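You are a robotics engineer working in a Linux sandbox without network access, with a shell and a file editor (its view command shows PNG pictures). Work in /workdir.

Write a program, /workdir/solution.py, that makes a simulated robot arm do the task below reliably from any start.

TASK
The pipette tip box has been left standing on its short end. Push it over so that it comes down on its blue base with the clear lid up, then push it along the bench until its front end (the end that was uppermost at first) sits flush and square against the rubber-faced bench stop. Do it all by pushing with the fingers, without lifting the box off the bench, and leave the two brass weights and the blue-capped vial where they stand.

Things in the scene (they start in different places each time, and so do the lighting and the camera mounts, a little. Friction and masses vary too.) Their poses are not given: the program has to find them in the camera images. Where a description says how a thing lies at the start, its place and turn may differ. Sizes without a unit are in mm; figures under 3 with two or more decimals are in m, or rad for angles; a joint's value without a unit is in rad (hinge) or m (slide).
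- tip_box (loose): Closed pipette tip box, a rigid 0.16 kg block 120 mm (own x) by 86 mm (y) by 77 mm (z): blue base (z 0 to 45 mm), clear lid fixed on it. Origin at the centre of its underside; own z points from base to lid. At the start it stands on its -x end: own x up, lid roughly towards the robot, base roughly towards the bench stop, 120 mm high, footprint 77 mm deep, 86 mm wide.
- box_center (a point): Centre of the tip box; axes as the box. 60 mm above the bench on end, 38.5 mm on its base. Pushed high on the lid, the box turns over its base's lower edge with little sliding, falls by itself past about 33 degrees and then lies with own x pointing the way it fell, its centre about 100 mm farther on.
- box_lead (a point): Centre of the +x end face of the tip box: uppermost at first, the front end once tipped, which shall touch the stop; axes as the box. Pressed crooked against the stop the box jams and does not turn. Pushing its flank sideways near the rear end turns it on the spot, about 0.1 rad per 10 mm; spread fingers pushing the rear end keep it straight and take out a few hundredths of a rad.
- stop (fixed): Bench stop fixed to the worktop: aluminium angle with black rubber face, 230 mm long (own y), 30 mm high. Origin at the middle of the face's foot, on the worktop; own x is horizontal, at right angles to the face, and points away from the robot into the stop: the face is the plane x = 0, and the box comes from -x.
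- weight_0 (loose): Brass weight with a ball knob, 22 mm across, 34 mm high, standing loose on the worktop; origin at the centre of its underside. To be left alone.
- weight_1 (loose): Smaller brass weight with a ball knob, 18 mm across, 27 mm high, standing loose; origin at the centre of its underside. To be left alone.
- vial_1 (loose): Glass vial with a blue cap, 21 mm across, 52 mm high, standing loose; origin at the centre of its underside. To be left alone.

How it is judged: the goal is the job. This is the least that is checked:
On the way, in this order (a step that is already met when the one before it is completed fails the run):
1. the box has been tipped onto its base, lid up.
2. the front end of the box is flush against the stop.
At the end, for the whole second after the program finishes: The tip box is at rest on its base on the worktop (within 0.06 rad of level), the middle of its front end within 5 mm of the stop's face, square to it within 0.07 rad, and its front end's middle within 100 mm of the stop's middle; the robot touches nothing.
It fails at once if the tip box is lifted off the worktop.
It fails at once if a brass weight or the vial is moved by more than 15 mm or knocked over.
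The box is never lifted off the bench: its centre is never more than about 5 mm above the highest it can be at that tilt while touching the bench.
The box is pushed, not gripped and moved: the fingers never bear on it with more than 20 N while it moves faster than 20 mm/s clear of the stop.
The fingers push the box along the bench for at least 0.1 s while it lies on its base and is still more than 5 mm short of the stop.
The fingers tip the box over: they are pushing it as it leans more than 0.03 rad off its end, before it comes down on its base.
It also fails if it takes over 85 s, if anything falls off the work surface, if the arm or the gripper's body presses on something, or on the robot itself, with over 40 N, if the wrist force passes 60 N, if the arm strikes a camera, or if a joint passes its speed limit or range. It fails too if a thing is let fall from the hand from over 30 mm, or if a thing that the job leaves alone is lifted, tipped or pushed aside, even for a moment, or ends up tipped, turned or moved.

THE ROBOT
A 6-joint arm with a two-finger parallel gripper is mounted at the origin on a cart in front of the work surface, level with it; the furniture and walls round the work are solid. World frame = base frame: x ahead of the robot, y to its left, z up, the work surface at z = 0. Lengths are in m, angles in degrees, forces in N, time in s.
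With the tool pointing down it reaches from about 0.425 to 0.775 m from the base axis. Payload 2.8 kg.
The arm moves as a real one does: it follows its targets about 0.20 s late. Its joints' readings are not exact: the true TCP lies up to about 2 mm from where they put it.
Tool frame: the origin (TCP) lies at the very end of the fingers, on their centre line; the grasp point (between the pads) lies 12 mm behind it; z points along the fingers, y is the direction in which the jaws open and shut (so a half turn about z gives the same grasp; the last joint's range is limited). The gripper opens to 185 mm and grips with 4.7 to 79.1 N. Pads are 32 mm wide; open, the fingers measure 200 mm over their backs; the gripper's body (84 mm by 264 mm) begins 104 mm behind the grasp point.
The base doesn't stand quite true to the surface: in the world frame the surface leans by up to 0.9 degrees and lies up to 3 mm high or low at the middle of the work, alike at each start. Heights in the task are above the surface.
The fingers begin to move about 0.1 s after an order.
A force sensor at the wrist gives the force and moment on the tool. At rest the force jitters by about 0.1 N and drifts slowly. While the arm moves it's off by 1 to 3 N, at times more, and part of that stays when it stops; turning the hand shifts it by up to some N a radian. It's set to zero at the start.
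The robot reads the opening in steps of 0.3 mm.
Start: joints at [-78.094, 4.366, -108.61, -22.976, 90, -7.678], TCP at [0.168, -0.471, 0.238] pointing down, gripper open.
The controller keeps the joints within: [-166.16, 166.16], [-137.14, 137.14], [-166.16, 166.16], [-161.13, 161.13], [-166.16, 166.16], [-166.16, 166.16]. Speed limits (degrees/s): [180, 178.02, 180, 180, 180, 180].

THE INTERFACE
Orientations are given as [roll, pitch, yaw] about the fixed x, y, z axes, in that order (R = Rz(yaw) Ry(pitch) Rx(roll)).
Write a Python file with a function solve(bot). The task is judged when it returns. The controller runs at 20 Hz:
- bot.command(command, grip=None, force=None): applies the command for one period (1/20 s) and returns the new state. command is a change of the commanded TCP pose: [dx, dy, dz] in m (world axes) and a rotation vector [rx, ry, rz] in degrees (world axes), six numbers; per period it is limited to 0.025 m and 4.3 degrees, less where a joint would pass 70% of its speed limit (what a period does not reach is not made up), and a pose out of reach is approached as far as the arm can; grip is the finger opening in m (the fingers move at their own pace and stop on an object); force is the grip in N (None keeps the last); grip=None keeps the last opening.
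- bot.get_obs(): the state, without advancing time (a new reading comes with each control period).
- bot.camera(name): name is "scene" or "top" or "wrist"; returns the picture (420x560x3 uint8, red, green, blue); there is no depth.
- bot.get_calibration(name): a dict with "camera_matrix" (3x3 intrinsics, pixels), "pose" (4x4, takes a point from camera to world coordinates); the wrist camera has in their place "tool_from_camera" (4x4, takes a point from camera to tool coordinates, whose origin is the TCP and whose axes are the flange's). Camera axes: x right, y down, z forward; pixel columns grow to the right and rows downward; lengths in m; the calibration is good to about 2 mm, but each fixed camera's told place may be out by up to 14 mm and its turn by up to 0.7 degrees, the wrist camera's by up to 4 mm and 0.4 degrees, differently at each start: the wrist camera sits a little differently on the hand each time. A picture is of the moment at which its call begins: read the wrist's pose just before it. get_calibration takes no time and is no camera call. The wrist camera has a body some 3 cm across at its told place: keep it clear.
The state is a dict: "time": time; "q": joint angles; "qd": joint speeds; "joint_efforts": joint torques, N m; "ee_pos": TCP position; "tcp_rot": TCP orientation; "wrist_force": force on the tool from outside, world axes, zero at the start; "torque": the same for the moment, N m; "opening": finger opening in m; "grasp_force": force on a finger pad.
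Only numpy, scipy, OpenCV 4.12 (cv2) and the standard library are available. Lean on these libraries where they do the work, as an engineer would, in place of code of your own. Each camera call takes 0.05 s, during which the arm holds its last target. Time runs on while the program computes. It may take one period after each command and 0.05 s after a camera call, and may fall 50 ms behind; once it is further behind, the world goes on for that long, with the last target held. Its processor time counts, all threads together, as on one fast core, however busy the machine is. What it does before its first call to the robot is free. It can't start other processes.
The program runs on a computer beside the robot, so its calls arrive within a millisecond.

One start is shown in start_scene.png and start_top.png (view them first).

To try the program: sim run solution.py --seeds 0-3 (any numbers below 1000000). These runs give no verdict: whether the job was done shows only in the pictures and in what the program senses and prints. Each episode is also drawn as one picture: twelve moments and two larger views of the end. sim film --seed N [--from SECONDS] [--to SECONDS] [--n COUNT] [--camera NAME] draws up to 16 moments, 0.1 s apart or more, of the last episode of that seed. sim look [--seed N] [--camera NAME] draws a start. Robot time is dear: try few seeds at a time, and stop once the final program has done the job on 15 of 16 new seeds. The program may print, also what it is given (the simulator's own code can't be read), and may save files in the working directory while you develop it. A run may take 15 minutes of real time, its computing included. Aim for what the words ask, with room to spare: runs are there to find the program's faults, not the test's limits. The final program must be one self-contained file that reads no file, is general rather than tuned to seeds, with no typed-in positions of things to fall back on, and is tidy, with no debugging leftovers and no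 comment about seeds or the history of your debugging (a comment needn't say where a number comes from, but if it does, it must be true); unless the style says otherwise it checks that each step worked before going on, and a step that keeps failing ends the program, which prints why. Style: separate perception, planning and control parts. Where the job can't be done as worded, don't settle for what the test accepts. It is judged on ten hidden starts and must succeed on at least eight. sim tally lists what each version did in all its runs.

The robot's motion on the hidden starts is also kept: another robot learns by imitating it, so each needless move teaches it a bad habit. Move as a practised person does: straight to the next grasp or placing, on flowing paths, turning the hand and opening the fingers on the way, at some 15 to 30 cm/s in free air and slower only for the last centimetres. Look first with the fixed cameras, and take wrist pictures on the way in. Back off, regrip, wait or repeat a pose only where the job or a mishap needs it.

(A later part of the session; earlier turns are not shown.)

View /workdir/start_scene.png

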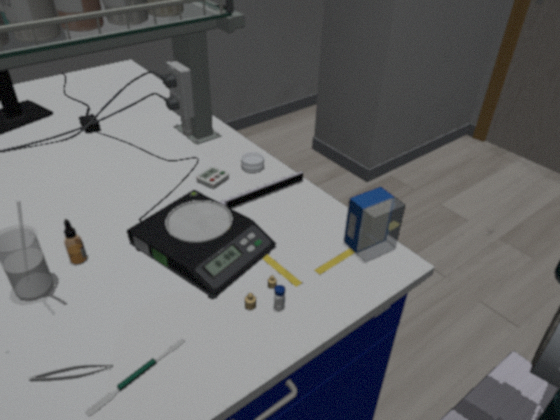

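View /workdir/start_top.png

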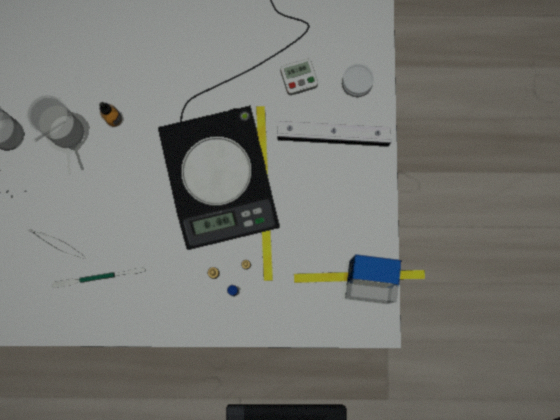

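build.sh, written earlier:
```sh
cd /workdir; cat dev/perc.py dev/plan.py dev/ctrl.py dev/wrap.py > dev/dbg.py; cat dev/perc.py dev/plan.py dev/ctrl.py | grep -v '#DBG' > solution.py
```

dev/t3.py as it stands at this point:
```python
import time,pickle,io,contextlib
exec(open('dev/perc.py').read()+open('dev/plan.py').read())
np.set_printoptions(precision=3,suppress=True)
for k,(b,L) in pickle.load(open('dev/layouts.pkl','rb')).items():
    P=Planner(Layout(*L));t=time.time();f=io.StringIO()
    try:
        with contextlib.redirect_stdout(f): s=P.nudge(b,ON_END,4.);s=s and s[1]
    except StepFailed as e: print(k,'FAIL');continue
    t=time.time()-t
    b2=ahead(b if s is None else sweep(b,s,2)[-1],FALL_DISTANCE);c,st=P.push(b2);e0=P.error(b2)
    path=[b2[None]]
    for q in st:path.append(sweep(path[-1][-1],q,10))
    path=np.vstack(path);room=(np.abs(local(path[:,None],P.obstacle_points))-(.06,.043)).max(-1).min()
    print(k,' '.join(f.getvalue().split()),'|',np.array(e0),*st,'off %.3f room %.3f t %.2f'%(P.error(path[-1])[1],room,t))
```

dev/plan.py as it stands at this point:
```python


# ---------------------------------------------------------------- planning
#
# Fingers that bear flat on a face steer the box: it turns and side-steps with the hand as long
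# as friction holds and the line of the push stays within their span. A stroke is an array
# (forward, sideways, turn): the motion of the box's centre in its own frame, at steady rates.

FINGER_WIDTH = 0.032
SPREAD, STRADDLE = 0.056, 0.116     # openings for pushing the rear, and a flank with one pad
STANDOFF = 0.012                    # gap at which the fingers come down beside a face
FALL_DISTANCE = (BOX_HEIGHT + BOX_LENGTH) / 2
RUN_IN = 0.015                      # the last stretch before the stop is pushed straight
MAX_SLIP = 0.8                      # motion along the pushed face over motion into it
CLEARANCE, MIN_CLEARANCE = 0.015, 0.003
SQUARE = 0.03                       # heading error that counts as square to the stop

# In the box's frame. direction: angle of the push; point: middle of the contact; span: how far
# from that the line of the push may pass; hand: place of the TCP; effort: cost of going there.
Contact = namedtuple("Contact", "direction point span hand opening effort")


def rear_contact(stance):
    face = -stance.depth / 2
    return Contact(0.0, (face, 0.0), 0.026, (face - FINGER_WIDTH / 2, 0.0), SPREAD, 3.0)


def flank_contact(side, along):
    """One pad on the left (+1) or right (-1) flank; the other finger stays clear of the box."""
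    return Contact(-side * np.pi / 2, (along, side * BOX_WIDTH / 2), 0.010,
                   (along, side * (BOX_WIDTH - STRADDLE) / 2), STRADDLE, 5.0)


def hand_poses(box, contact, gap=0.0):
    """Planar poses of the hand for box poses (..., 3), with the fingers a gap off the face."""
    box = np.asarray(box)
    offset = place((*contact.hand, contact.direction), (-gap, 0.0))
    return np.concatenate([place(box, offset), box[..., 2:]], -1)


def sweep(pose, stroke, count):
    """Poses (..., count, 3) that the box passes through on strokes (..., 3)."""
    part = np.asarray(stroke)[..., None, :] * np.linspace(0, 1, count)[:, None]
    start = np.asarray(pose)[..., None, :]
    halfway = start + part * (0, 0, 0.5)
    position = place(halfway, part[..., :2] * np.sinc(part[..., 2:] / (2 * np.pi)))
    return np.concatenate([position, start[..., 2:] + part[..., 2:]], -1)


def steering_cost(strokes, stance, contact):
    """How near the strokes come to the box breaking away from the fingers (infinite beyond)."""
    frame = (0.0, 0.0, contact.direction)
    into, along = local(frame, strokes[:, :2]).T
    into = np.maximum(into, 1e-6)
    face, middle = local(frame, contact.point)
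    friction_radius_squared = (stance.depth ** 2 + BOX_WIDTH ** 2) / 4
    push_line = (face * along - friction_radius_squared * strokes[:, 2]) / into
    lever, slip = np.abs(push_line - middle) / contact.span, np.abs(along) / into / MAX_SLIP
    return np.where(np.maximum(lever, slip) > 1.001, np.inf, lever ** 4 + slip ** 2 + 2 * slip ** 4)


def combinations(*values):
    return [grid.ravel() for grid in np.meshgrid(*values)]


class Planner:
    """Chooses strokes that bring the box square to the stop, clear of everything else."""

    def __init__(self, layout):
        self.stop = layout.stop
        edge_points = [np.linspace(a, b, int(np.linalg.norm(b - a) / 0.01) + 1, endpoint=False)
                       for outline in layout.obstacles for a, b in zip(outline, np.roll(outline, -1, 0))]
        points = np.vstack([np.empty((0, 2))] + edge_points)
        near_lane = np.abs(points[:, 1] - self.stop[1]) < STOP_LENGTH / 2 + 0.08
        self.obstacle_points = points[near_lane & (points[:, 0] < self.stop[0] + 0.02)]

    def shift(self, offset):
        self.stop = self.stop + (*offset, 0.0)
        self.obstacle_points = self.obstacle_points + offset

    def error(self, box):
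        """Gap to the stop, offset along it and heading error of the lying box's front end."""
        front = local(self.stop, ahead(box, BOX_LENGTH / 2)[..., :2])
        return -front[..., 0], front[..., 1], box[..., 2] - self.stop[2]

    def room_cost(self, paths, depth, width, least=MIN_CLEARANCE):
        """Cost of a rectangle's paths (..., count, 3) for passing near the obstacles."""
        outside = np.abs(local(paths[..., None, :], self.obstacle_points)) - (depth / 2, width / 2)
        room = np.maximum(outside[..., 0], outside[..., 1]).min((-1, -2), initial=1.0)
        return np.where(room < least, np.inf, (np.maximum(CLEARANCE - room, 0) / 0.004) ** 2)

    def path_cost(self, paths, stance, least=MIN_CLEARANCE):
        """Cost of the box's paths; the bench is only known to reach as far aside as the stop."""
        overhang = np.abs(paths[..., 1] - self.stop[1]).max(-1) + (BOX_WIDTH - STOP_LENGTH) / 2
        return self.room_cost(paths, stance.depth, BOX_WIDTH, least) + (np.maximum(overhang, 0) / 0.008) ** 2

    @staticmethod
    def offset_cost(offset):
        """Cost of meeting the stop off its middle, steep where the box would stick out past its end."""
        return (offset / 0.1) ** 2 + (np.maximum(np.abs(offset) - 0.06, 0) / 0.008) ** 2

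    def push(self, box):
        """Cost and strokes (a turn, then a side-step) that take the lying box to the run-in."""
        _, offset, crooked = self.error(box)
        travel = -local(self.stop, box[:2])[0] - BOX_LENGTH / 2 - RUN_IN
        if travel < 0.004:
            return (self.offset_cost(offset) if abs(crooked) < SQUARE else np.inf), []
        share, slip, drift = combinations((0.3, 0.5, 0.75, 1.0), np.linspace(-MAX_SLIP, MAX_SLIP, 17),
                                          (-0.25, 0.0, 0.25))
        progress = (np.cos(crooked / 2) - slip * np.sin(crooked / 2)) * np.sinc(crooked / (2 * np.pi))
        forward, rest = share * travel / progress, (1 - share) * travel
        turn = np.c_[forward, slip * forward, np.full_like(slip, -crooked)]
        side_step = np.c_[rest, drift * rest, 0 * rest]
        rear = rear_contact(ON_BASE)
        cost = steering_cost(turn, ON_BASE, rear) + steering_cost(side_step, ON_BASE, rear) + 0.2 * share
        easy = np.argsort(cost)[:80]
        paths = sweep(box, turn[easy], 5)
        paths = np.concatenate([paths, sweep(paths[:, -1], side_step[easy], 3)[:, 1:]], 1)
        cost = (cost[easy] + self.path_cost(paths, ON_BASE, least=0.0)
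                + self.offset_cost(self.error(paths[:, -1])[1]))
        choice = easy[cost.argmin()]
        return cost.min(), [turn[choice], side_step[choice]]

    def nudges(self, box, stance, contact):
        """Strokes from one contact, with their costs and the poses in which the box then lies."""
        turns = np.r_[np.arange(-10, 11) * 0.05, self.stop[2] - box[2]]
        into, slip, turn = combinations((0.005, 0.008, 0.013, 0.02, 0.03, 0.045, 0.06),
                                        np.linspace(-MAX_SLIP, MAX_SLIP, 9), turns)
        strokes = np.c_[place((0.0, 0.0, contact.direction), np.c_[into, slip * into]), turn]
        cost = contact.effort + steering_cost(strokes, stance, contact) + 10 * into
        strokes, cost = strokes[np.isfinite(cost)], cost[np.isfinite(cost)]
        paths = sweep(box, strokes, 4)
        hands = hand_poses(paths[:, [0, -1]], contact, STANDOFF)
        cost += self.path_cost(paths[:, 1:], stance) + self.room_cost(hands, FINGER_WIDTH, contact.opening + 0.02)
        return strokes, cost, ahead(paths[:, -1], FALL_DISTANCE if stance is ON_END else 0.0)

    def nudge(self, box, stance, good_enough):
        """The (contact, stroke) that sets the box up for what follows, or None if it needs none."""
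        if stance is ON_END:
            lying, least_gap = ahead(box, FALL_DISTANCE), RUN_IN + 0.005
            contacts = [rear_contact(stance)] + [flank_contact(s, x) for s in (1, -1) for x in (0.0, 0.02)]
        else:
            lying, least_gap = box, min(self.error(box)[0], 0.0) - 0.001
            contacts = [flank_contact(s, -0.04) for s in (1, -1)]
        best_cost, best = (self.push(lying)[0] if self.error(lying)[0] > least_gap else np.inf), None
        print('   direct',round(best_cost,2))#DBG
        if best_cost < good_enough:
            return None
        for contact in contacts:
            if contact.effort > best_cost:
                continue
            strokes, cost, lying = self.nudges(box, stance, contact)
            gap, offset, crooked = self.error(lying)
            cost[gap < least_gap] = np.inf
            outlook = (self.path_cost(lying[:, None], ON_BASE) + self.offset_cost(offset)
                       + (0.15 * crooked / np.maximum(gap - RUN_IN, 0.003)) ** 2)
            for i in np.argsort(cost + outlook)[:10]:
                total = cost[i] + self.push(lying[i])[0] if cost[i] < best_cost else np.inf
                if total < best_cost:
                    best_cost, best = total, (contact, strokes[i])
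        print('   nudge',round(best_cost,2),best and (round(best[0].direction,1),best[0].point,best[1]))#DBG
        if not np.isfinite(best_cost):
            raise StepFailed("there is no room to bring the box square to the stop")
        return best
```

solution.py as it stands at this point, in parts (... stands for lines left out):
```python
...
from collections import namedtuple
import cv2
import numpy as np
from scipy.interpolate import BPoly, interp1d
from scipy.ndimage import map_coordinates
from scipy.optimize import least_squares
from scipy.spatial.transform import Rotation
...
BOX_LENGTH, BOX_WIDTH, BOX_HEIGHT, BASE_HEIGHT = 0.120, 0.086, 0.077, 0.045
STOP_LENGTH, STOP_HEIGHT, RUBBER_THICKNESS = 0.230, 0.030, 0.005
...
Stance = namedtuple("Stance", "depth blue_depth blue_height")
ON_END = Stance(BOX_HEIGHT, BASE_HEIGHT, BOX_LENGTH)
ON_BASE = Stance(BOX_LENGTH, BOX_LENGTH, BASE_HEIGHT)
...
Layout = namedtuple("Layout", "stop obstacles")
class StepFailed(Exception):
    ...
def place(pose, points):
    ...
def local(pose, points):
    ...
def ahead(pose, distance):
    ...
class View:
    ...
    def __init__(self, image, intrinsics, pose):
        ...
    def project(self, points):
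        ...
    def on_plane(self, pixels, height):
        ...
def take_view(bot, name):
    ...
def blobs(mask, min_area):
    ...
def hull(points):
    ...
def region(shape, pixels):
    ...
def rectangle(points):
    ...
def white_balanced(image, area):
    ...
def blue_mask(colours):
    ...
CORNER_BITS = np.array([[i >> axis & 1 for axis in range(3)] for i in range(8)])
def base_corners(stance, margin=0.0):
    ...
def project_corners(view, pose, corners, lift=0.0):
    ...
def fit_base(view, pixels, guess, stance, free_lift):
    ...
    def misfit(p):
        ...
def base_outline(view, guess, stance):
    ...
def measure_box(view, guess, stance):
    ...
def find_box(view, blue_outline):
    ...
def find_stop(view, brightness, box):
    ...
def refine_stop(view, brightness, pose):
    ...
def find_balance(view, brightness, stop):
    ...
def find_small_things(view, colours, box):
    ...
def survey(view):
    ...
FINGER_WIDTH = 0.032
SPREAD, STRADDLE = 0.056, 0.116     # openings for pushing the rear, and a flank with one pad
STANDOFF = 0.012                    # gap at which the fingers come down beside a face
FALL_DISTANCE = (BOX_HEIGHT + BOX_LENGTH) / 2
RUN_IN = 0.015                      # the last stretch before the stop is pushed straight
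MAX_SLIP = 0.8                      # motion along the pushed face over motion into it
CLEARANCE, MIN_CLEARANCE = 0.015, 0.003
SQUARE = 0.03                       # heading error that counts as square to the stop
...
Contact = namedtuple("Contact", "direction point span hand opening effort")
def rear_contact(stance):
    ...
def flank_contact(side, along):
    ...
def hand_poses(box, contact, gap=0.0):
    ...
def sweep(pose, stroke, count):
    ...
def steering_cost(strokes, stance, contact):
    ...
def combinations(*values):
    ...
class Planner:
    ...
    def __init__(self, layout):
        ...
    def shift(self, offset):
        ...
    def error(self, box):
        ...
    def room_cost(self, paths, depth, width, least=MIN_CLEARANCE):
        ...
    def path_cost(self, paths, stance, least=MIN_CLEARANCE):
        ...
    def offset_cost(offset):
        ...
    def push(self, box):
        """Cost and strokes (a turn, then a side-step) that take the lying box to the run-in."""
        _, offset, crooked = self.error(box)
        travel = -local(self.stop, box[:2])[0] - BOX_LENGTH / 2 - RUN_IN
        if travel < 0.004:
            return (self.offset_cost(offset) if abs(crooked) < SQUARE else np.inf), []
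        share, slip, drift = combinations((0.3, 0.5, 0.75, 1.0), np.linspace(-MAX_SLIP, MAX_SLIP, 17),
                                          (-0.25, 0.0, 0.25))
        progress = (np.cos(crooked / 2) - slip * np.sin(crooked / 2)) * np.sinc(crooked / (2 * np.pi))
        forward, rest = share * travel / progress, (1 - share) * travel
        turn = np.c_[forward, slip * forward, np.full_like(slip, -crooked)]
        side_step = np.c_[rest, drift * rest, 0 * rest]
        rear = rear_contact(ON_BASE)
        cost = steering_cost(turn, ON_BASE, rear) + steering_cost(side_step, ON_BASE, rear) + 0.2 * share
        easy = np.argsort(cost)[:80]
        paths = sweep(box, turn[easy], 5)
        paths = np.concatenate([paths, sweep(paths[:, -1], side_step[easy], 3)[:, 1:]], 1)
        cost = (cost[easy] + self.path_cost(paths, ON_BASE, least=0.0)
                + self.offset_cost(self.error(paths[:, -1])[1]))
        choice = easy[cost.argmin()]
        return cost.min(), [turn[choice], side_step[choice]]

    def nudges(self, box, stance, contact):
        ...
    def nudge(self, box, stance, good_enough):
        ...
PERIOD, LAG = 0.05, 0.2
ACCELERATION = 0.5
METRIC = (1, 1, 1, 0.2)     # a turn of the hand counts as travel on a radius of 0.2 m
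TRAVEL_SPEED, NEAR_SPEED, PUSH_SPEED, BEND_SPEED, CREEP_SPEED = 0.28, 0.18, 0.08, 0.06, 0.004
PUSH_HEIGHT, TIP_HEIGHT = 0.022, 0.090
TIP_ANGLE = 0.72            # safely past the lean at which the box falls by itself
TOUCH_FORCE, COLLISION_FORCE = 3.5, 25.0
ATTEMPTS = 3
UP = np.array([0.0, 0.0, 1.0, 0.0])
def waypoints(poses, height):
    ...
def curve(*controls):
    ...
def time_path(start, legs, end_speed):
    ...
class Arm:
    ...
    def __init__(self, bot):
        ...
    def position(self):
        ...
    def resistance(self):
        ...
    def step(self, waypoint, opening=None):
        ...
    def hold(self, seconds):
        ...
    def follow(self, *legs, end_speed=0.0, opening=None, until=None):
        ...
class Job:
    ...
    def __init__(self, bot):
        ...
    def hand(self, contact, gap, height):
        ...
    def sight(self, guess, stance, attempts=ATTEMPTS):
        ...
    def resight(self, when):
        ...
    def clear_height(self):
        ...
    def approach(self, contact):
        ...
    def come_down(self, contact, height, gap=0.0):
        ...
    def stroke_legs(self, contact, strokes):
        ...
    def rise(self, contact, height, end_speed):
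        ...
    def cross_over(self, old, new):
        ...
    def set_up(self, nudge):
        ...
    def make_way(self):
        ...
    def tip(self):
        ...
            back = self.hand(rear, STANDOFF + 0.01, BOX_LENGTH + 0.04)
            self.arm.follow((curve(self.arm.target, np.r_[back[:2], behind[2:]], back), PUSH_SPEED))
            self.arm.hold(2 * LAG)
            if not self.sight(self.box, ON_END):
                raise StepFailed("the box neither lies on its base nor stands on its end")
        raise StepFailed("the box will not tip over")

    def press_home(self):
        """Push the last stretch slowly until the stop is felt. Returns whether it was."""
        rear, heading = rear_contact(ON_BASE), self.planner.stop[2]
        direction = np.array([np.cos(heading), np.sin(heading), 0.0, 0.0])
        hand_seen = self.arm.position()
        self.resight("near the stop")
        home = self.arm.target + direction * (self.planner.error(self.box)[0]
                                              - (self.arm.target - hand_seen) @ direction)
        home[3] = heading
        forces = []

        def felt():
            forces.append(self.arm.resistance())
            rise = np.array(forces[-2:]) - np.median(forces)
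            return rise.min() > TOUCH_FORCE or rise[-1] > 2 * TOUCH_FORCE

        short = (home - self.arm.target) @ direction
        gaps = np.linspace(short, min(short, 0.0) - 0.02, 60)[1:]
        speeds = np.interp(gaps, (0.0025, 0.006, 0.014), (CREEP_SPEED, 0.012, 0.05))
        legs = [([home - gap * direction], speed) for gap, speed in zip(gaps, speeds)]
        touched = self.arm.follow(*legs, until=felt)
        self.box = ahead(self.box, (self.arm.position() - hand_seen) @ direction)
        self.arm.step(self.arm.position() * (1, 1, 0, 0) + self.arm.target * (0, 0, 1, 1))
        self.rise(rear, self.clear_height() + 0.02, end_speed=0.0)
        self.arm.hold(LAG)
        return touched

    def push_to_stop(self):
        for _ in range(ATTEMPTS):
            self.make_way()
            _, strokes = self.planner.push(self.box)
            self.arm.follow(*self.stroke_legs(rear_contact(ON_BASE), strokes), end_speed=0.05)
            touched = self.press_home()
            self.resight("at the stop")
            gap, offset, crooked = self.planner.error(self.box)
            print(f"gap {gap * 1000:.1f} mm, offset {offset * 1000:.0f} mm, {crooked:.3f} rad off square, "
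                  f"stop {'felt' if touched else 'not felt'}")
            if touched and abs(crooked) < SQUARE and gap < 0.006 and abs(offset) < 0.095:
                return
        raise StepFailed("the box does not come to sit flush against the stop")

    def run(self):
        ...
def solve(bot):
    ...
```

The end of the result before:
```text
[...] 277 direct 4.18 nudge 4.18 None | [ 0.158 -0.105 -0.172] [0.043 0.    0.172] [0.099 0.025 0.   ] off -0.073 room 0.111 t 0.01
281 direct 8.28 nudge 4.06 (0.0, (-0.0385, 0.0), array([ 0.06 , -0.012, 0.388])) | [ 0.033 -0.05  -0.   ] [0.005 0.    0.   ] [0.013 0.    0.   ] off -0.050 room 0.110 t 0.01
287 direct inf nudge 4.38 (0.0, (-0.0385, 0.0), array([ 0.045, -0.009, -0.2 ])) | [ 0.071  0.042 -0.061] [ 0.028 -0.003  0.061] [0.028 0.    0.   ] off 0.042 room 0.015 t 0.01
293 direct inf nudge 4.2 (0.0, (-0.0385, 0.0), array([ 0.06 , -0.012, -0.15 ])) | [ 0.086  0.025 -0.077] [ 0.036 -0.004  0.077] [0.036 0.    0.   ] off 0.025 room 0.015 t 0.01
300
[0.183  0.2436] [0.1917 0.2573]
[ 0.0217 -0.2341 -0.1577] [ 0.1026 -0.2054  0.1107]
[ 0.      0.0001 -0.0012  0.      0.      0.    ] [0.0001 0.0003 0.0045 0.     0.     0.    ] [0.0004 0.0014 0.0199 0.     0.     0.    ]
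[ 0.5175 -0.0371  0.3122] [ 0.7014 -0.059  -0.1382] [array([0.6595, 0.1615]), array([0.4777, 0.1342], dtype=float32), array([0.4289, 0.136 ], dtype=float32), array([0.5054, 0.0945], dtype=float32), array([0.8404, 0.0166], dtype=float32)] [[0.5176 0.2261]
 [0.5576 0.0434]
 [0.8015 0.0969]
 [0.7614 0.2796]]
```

```bash
cd /workdir; python3 - <<'E'
def rep(a,b):
    global s
    assert s.count(a)==1,a
    s=s.replace(a,b)
s=open('dev/plan.py').read()
rep("lying, least_gap = ahead(box, FALL_DISTANCE), RUN_IN + 0.005","lying, least_gap, wanted_gap = ahead(box, FALL_DISTANCE), RUN_IN, RUN_IN + 0.012")
rep("lying, least_gap = box, min(self.error(box)[0], 0.0) - 0.001","lying, least_gap, wanted_gap = box, -np.inf, min(self.error(box)[0], 0.0) - 0.001")
rep("cost[gap < least_gap]","cost[gap < wanted_gap]")
open('dev/plan.py','w').write(s)
E
sh dev/build.sh; python3 dev/t3.py | grep -E 'FAIL|nudge ([89]|[0-9][0-9]+)\.'; for s in 100 111 266 214; do sim run dev/dbg.py --seeds $s | grep -v ' fit ' | sed -E 's/(press \w+).*( \S+ \S+ \S+)$/\1 \2/'; done
```

```text
100 direct inf nudge 9.1 (1.6, (0.0, -0.043), array([-0.024, 0.03 , -0.35 ])) | [0.059 0.034 0.1  ] [ 0.043 -0.004 -0.1  ] [0. 0. 0.] off 0.026 room 0.013 t 0.06
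seed 100: ran (15.68 s, 0.08 s of it while the program computed)
  peaks (forces smoothed over 0.04 s; joint_speed as a share of its limit): {'wrist_N': 20.63, 'joint_speed': 0.19}
  printed:
    top [ 0.5438 -0.0852  0.3275] [ 0.7365 -0.1067 -0.1067]
       direct inf
       nudge 6.69 (-1.6, (0.02, 0.043), array([-0.012, -0.06 , -0.35 ]))
       t 2.5833 sight err [13.1 19.9] -0.005
       t 3.2333 sight err [-6.1 -4.9] 0.003
       t 7.4333 sight err [3.6 0.8] -0.0
       direct 0.69
       t 9.6333 sight err [ 0.5 -1.6] -0.005
       direct 0.7
       strokes [array([ 0.013 ,  0.0039, -0.0766]), array([ 0., -0.,  0.])]
       t 10.6333 sight err [-11.5  -3.3] 0.059
       press True  2.6:2.4 2.7:9.1 2.7:11.8
       t 14.3833 sight err [1.3 1.1] -0.06
    gap -4.0 mm, offset -48 mm, -0.001 rad off square, stop felt
    The box lies on its base, flush against the stop.
    /workdir/dev/rec/214811752.pkl
seed 100 drawn, picture: /workdir/pics/film_17_100.png
1 run
seed 111: ran (16.47 s, 0.07 s of it while the program computed)
  peaks (forces smoothed over 0.04 s; joint_speed as a share of its limit): {'wrist_N': 17.0, 'joint_speed': 0.19}
  printed:
    top [ 0.5485 -0.0894  0.2929] [ 0.7431 -0.1039  0.0319]
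       direct 6.4
       nudge 5.57 (-1.6, (0.02, 0.043), array([ 0.   , -0.045, -0.261]))
       t 2.575 sight err [3.8 9.9] 0.019
       t 3.175 sight err [-2.1 -1.5] -0.005
       t 7.025 sight err [2.9 0.4] 0.01
       direct 0.22
       t 9.225 sight err [ 1.2 -1.5] 0.006
       direct 0.28
       strokes [array([ 0.0076,  0.0015, -0.0294]), array([0.0025, 0.    , 0.    ])]
       t 10.075 sight err [-11.7  -1.2] 0.025
       press True  8.8:3.8 9.0:8.0 9.0:11.6
       t 15.175 sight err [-5.1  0.6] -0.017
    gap -3.9 mm, offset -20 mm, 0.008 rad off square, stop felt
    The box lies on its base, flush against the stop.
    /workdir/dev/rec/214823092.pkl
seed 111 drawn, picture: /workdir/pics/film_18_111.png
1 run
seed 266: ran (12.1 s)
  peaks (forces smoothed over 0.04 s; joint_speed as a share of its limit): {'wrist_N': 18.11, 'joint_speed': 0.26}
  printed:
    top [ 0.5167 -0.0677  0.3253] [ 0.7469 -0.0834 -0.0615]
       direct 14.45
       nudge 4.02 (0.0, (-0.0385, 0.0), array([ 0.045,  0.009, -0.35 ]))
       t 2.3 sight err [-0.6 -6.4] 0.032
       t 2.8 sight err [-3.2 -1.6] -0.019
       t 5.45 sight err [ 1.3 -1.1] 0.01
       direct 0.38
       t 7.5 sight err [ 0.5 -2. ] 0.0
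       direct 0.38
       strokes [array([ 0.0139,  0.0028, -0.0599]), array([0., 0., 0.])]
       t 8.45 sight err [-11.  -3.] 0.04
       press True  -2.6:0.4 -2.4:4.8 -2.4:9.7
       t 10.8 sight err [1.4 1.8] -0.039
    gap 1.1 mm, offset 26 mm, 0.001 rad off square, stop felt
    The box lies on its base, flush against the stop.
    /workdir/dev/rec/214833191.pkl
seed 266 drawn, picture: /workdir/pics/film_19_266.png
1 run
seed 214: ran (13.25 s)
  peaks (forces smoothed over 0.04 s; joint_speed as a share of its limit): {'wrist_N': 17.81, 'joint_speed': 0.25}
  printed:
    top [ 0.5146 -0.1213 -0.4102] [ 0.7463 -0.0974  0.0967]
       direct 16.11
       nudge 4.43 (0.0, (-0.0385, 0.0), array([ 0.045, -0.018,  0.45 ]))
       t 2.05 sight err [4.1 8.1] 0.002
       t 2.55 sight err [-0.5 -1.4] 0.003
       t 5.5 sight err [1.5 1. ] -0.01
       direct 0.39
       t 7.55 sight err [-0.1 -2.3] -0.002
       direct 0.42
       strokes [array([ 0.0203, -0.002 ,  0.0636]), array([0., 0., 0.])]
       t 8.55 sight err [-14.    2.6] -0.05
       press True  1.1:1.4 1.3:4.5 1.4:8.9
       t 11.95 sight err [0.9 1.5] 0.047
    gap -2.4 mm, offset -39 mm, -0.003 rad off square, stop felt
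    The box lies on its base, flush against the stop.
    /workdir/dev/rec/214842244.pkl
seed 214 drawn, picture: /workdir/pics/film_20_214.png
1 run
```

```bash
cd /workdir; python3 - <<'E'
def rep(a,b):
    global s
    assert s.count(a)==1,a
    s=s.replace(a,b)
s=open('dev/ctrl.py').read()
rep("def press_home(self):","def press_home(self, first_touch):")
rep('''        hand_seen = self.arm.position()
''','''        for _ in range(round(LAG / PERIOD)):    # the gap is to be measured with the fingers on the box
            if (self.arm.position() - first_touch) @ direction < 0.002:
                self.arm.hold(PERIOD)
        hand_seen = self.arm.position()
''')
rep('''            self.arm.follow(*self.stroke_legs(rear_contact(ON_BASE), strokes), end_speed=0.05)
            touched = self.press_home()
''','''            rear = rear_contact(ON_BASE)
            first_touch = self.hand(rear, 0.0, PUSH_HEIGHT)
            self.arm.follow(*self.stroke_legs(rear, strokes), end_speed=0.05)
            touched = self.press_home(first_touch)
''')
open('dev/ctrl.py','w').write(s)
E
sh dev/build.sh; python3 -m pyflakes solution.py; grep -n "DBG\|print" solution.py; sim run solution.py --seeds 1000-1007
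```

```text
127:    """Corners of the blue base, measured from the middle of the box's footprint."""
684:            print(f"gap {gap * 1000:.1f} mm, offset {offset * 1000:.0f} mm, {crooked:.3f} rad off square, "
703:        print(f"Stopped: {reason}.")
705:        print("The box lies on its base, flush against the stop.")
seed 1000: ran (10.85 s)
  peaks (forces smoothed over 0.04 s; joint_speed as a share of its limit): {'wrist_N': 17.85, 'joint_speed': 0.23}
  printed:
    gap 0.9 mm, offset -19 mm, 0.005 rad off square, stop felt
    The box lies on its base, flush against the stop.
seed 1001: ran (14.05 s)
  peaks (forces smoothed over 0.04 s; joint_speed as a share of its limit): {'wrist_N': 18.01, 'joint_speed': 0.33}
  printed:
    gap -3.4 mm, offset -42 mm, 0.004 rad off square, stop felt
    The box lies on its base, flush against the stop.
seed 1002: ran (12.75 s)
  peaks (forces smoothed over 0.04 s; joint_speed as a share of its limit): {'wrist_N': 17.83, 'joint_speed': 0.27}
  printed:
    gap 0.6 mm, offset -60 mm, -0.000 rad off square, stop felt
    The box lies on its base, flush against the stop.
seed 1003: ran (10.65 s)
  peaks (forces smoothed over 0.04 s; joint_speed as a share of its limit): {'wrist_N': 17.49, 'joint_speed': 0.21}
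  printed:
    gap -1.5 mm, offset 3 mm, 0.006 rad off square, stop felt
    The box lies on its base, flush against the stop.
seed 1004: ran (13.55 s)
  peaks (forces smoothed over 0.04 s; joint_speed as a share of its limit): {'wrist_N': 16.28, 'joint_speed': 0.4}
  printed:
    gap -2.7 mm, offset 50 mm, 0.007 rad off square, stop felt
    The box lies on its base, flush against the stop.
seed 1005: ran (13.65 s)
  peaks (forces smoothed over 0.04 s; joint_speed as a share of its limit): {'wrist_N': 15.61, 'joint_speed': 0.36}
  printed:
    gap -1.9 mm, offset 29 mm, -0.007 rad off square, stop felt
    The box lies on its base, flush against the stop.
seed 1006: ran (12.4 s)
  peaks (forces smoothed over 0.04 s; joint_speed as a share of its limit): {'wrist_N': 17.93, 'joint_speed': 0.29}
  printed:
    gap 0.5 mm, offset -60 mm, -0.004 rad off square, stop felt
    The box lies on its base, flush against the stop.
seed 1007: ran (10.25 s)
  peaks (forces smoothed over 0.04 s; joint_speed as a share of its limit): {'wrist_N': 18.61, 'joint_speed': 0.2}
  printed:
    gap -1.0 mm, offset 14 mm, -0.013 rad off square, stop felt
    The box lies on its base, flush against the stop.
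seed 1000 drawn, picture: /workdir/pics/film_28_1000.png
seed 1001 drawn, picture: /workdir/pics/film_28_1001.png
seed 1002 drawn, picture: /workdir/pics/film_28_1002.png
seed 1003 drawn, picture: /workdir/pics/film_28_1003.png
seed 1004 drawn, picture: /workdir/pics/film_28_1004.png
seed 1005 drawn, picture: /workdir/pics/film_28_1005.png
seed 1006 drawn, picture: /workdir/pics/film_28_1006.png
seed 1007 drawn, picture: /workdir/pics/film_28_1007.png
8 run
```

```bash
cd /workdir; cat > dev/ends.py <<'E'
import cv2,sys,numpy as np
L=[]
for f in sys.argv[1:]:
    im=cv2.imread(f);a=cv2.resize(np.vstack([im[90:200,90:250],im[540:650,990:1150]]),(327,450))
    L.append(np.hstack([a,im[675:1125,60:540],im[675:1125,760:1100]]))
cv2.imwrite('dev/a.png',cv2.resize(np.vstack([np.hstack(L[i:i+2]) for i in range(0,len(L),2)]),None,fx=.85,fy=.85,interpolation=cv2.INTER_AREA))
E
python3 dev/ends.py pics/film_28_100*.png
```

View /workdir/dev/a.png

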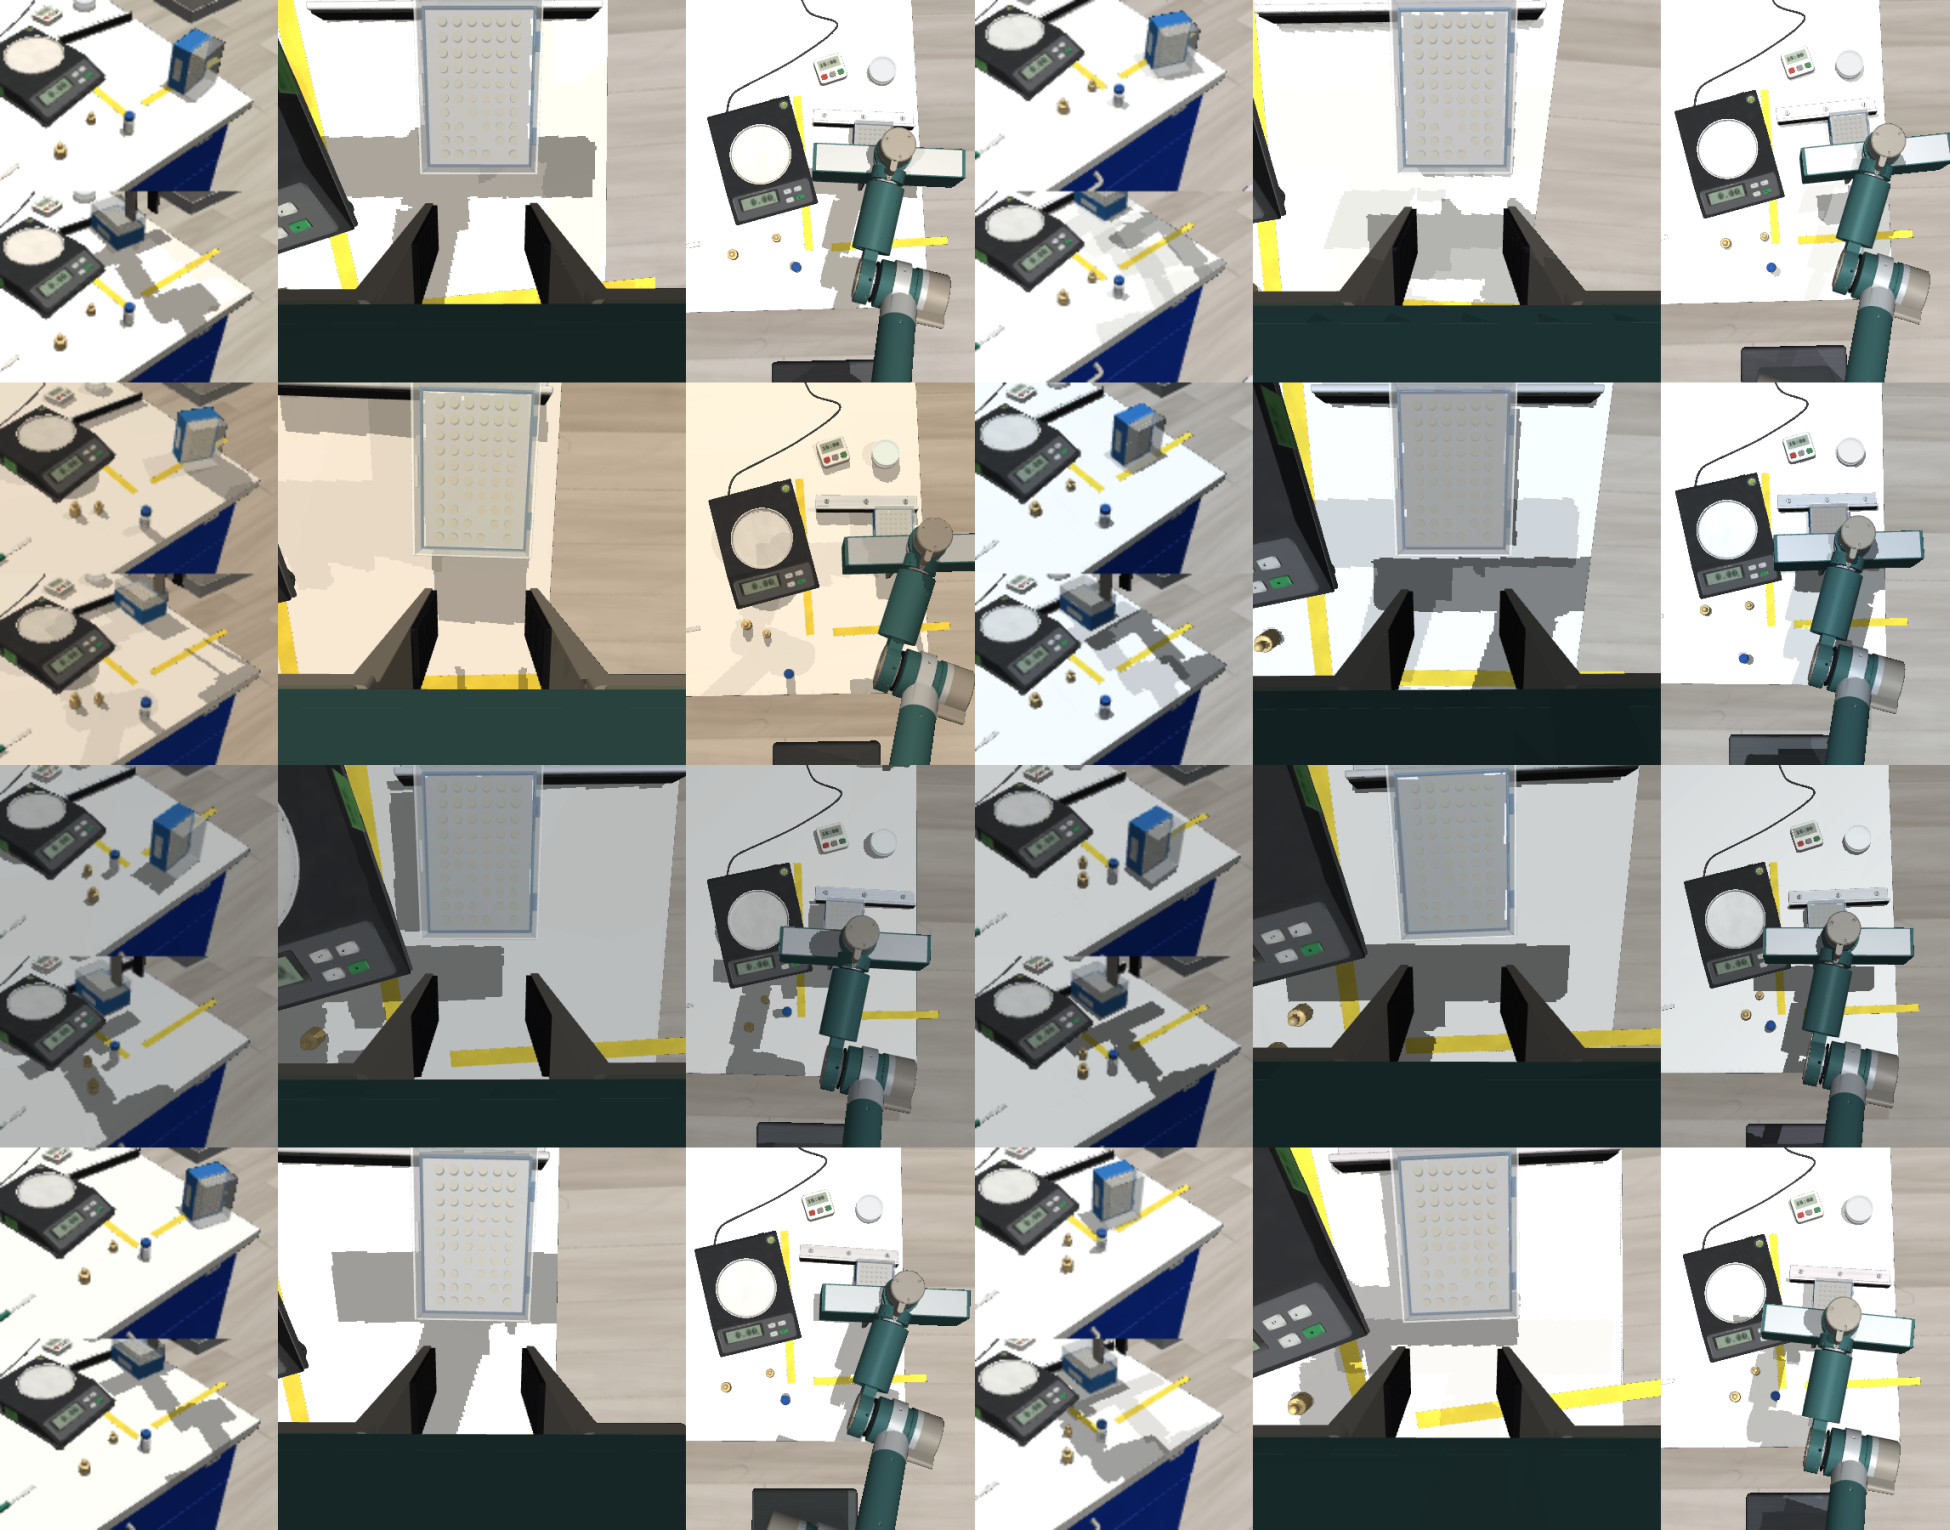

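```bash
cd /workdir; sim run solution.py --seeds 1008-1015 | grep -v drawn; python3 dev/ends.py pics/film_*_100[89].png pics/film_*_101?.png; sim film --seed 1005 --from 2.2 --to 7.5 --n 16 --camera scene; sim tally | tail -8
```

View /workdir/dev/a.png

```text
seed 1008: ran (11.7 s)
  peaks (forces smoothed over 0.04 s; joint_speed as a share of its limit): {'wrist_N': 16.09, 'joint_speed': 0.23}
  printed:
    gap -1.2 mm, offset -62 mm, -0.002 rad off square, stop felt
    The box lies on its base, flush against the stop.
seed 1009: ran (14.45 s)
  peaks (forces smoothed over 0.04 s; joint_speed as a share of its limit): {'wrist_N': 18.15, 'joint_speed': 0.19}
  printed:
    gap -3.4 mm, offset -2 mm, 0.003 rad off square, stop felt
    The box lies on its base, flush against the stop.
seed 1010: ran (11.1 s)
  peaks (forces smoothed over 0.04 s; joint_speed as a share of its limit): {'wrist_N': 17.75, 'joint_speed': 0.23}
  printed:
    gap -2.0 mm, offset -0 mm, -0.000 rad off square, stop felt
    The box lies on its base, flush against the stop.
seed 1011: ran (11.05 s)
  peaks (forces smoothed over 0.04 s; joint_speed as a share of its limit): {'wrist_N': 16.11, 'joint_speed': 0.25}
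  printed:
    gap 0.4 mm, offset 10 mm, 0.004 rad off square, stop felt
    The box lies on its base, flush against the stop.
seed 1012: ran (11.35 s)
  peaks (forces smoothed over 0.04 s; joint_speed as a share of its limit): {'wrist_N': 14.06, 'joint_speed': 0.25}
  printed:
    gap -0.4 mm, offset -22 mm, 0.006 rad off square, stop felt
    The box lies on its base, flush against the stop.
seed 1013: ran (11.1 s)
  peaks (forces smoothed over 0.04 s; joint_speed as a share of its limit): {'wrist_N': 14.09, 'joint_speed': 0.2}
  printed:
    gap -1.0 mm, offset 48 mm, -0.001 rad off square, stop felt
    The box lies on its base, flush against the stop.
seed 1014: ran (11.35 s)
  peaks (forces smoothed over 0.04 s; joint_speed as a share of its limit): {'wrist_N': 15.82, 'joint_speed': 0.25}
  printed:
    gap 0.2 mm, offset -33 mm, 0.002 rad off square, stop felt
    The box lies on its base, flush against the stop.
seed 1015: ran (11.7 s)
  peaks (forces smoothed over 0.04 s; joint_speed as a share of its limit): {'wrist_N': 15.64, 'joint_speed': 0.26}
  printed:
    gap -1.3 mm, offset -20 mm, -0.002 rad off square, stop felt
    The box lies on its base, flush against the stop.
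8 run
picture: /workdir/pics/part_0_1005.png
version 2, dev/e1.py: 2 runs, on seeds 0,79; peak wrist force 78 N, highest fall 11 mm, largest shift of a thing to be left alone 0 mm
version 3, dev/e2.py: 2 runs, on seeds 28,73; peak wrist force 3 N, highest fall 12 mm, largest shift of a thing to be left alone 0 mm
version 4, dev/dbg.py: 1 runs, on seeds 1; peak wrist force 32 N, highest fall 10 mm, largest shift of a thing to be left alone 0 mm
version 5, dev/dbg.py: 3 runs, on seeds 0,7,33; peak wrist force 37 N, highest fall 10 mm, largest shift of a thing to be left alone 0 mm
version 6, dev/dbg.py: 5 runs, on seeds 30,33,37,41,60; peak wrist force 18 N, highest fall 10 mm, largest shift of a thing to be left alone 0 mm
version 7, dev/fault.py: 1 runs, on seeds 4; peak wrist force 16 N, highest fall 11 mm, largest shift of a thing to be left alone 0 mm
version 8, dev/dbg.py: 4 runs, on seeds 100,111,214,266; peak wrist force 21 N, highest fall 12 mm, largest shift of a thing to be left alone 0 mm
version 9, solution.py as it stands: 16 runs, on seeds 1000-1015; peak wrist force 19 N, highest fall 12 mm, largest shift of a thing to be left alone 0 mm
```

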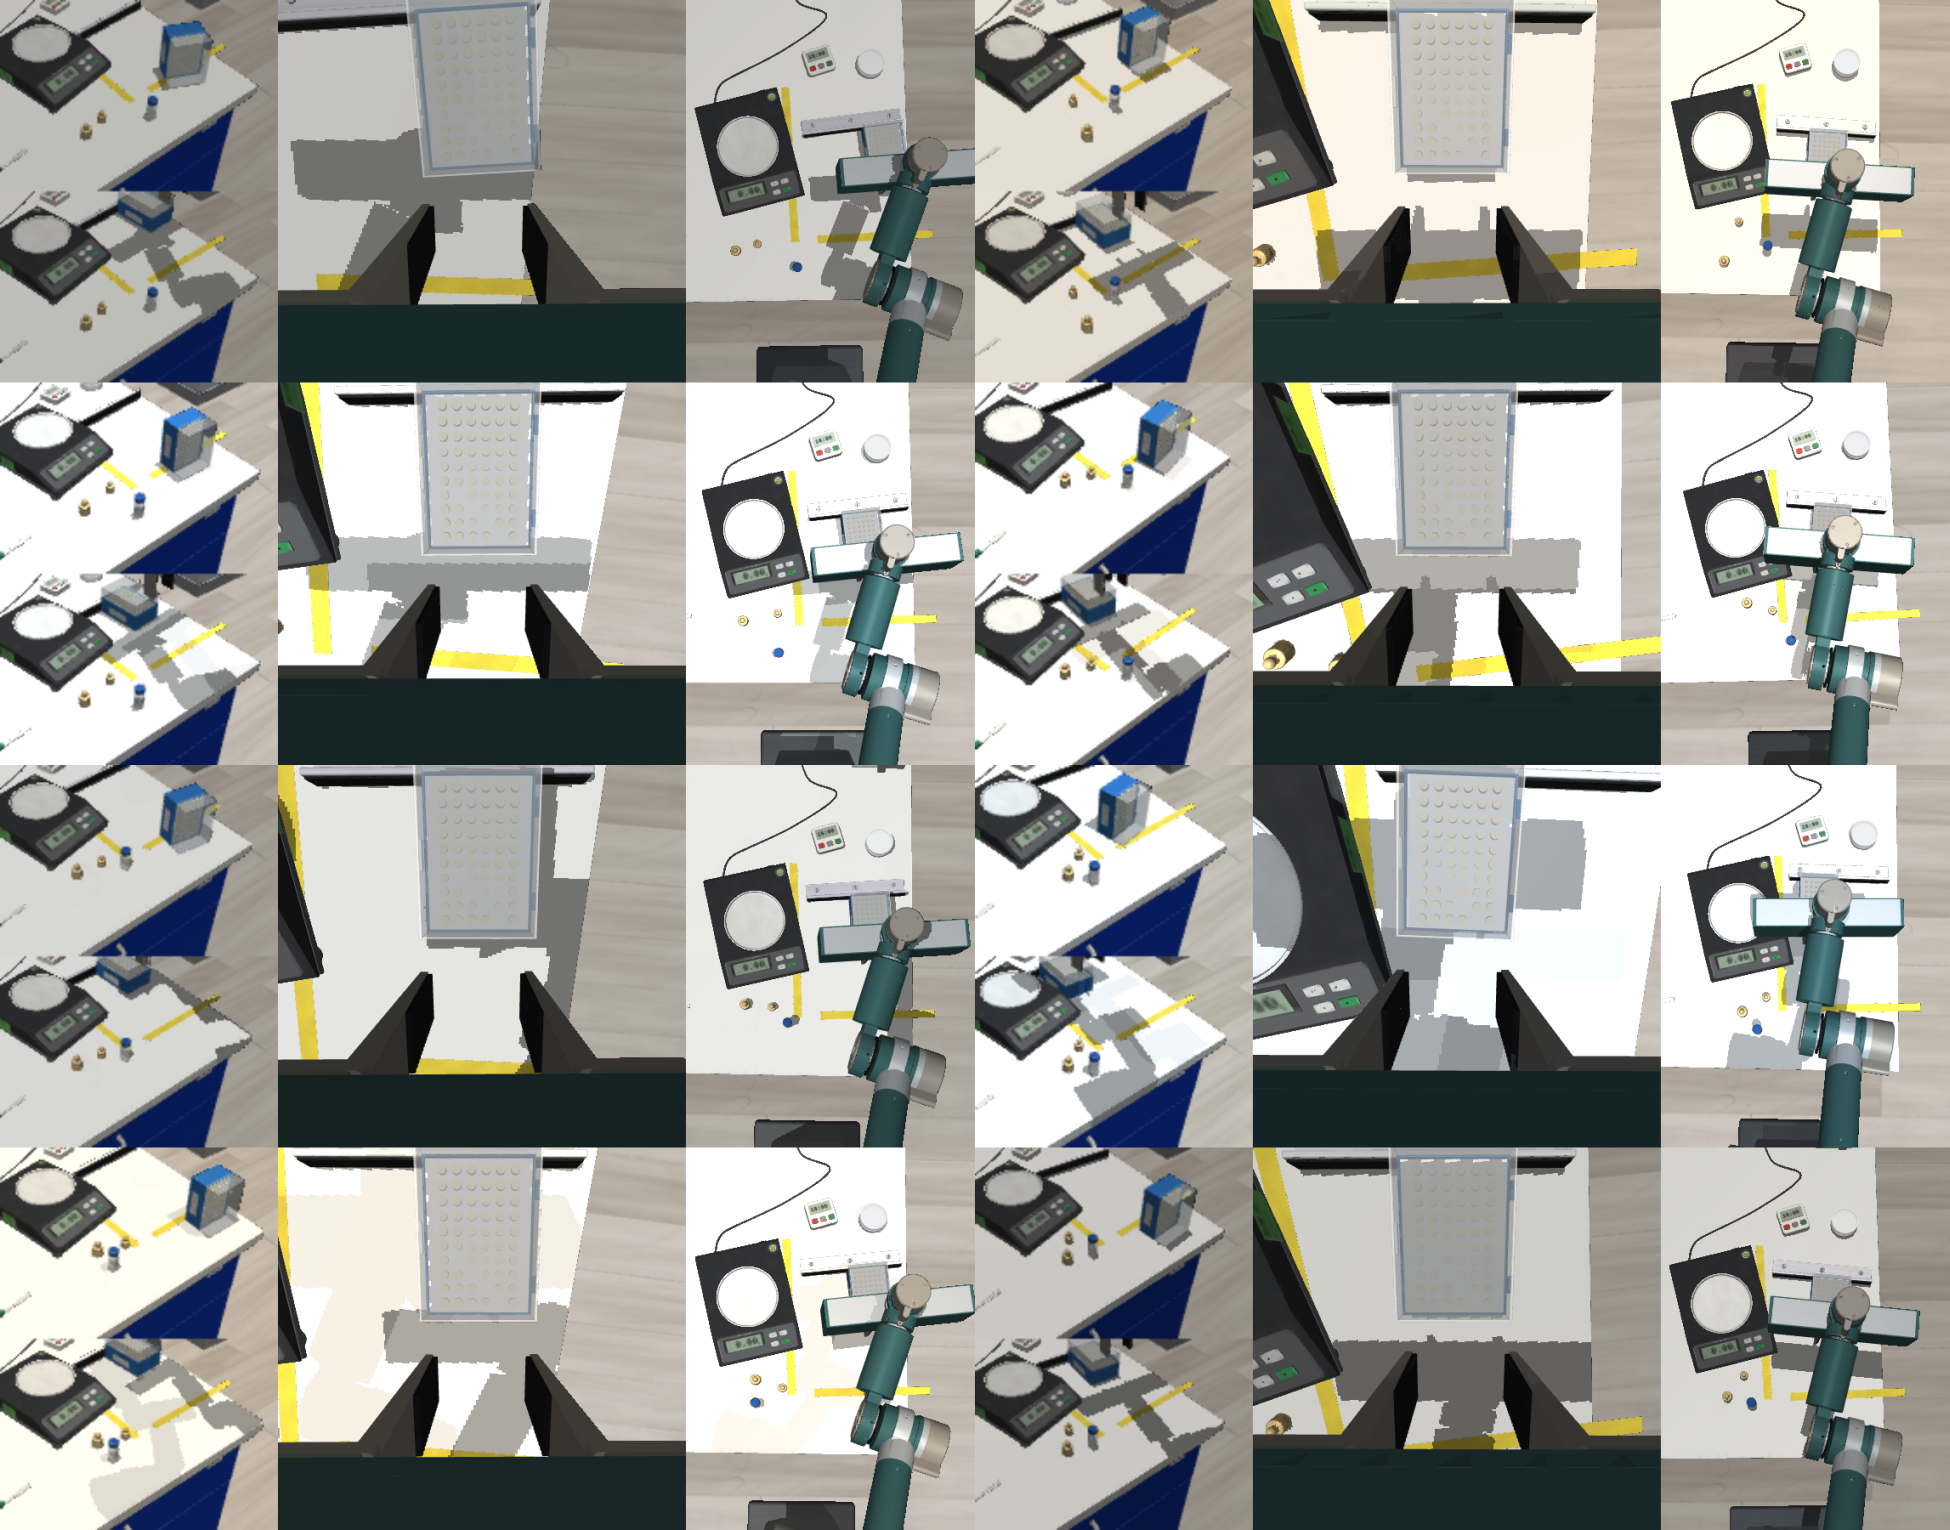

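View /workdir/pics/part_0_1005.png

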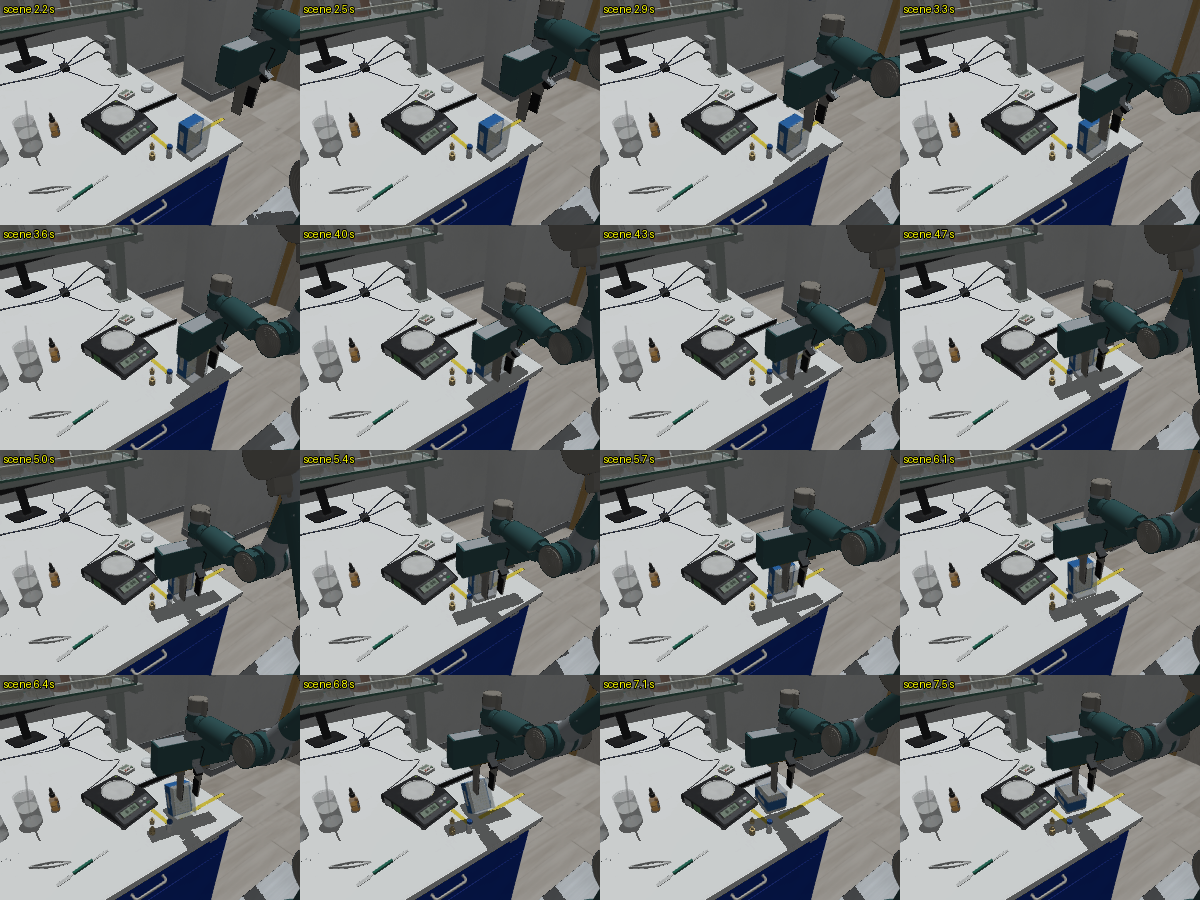

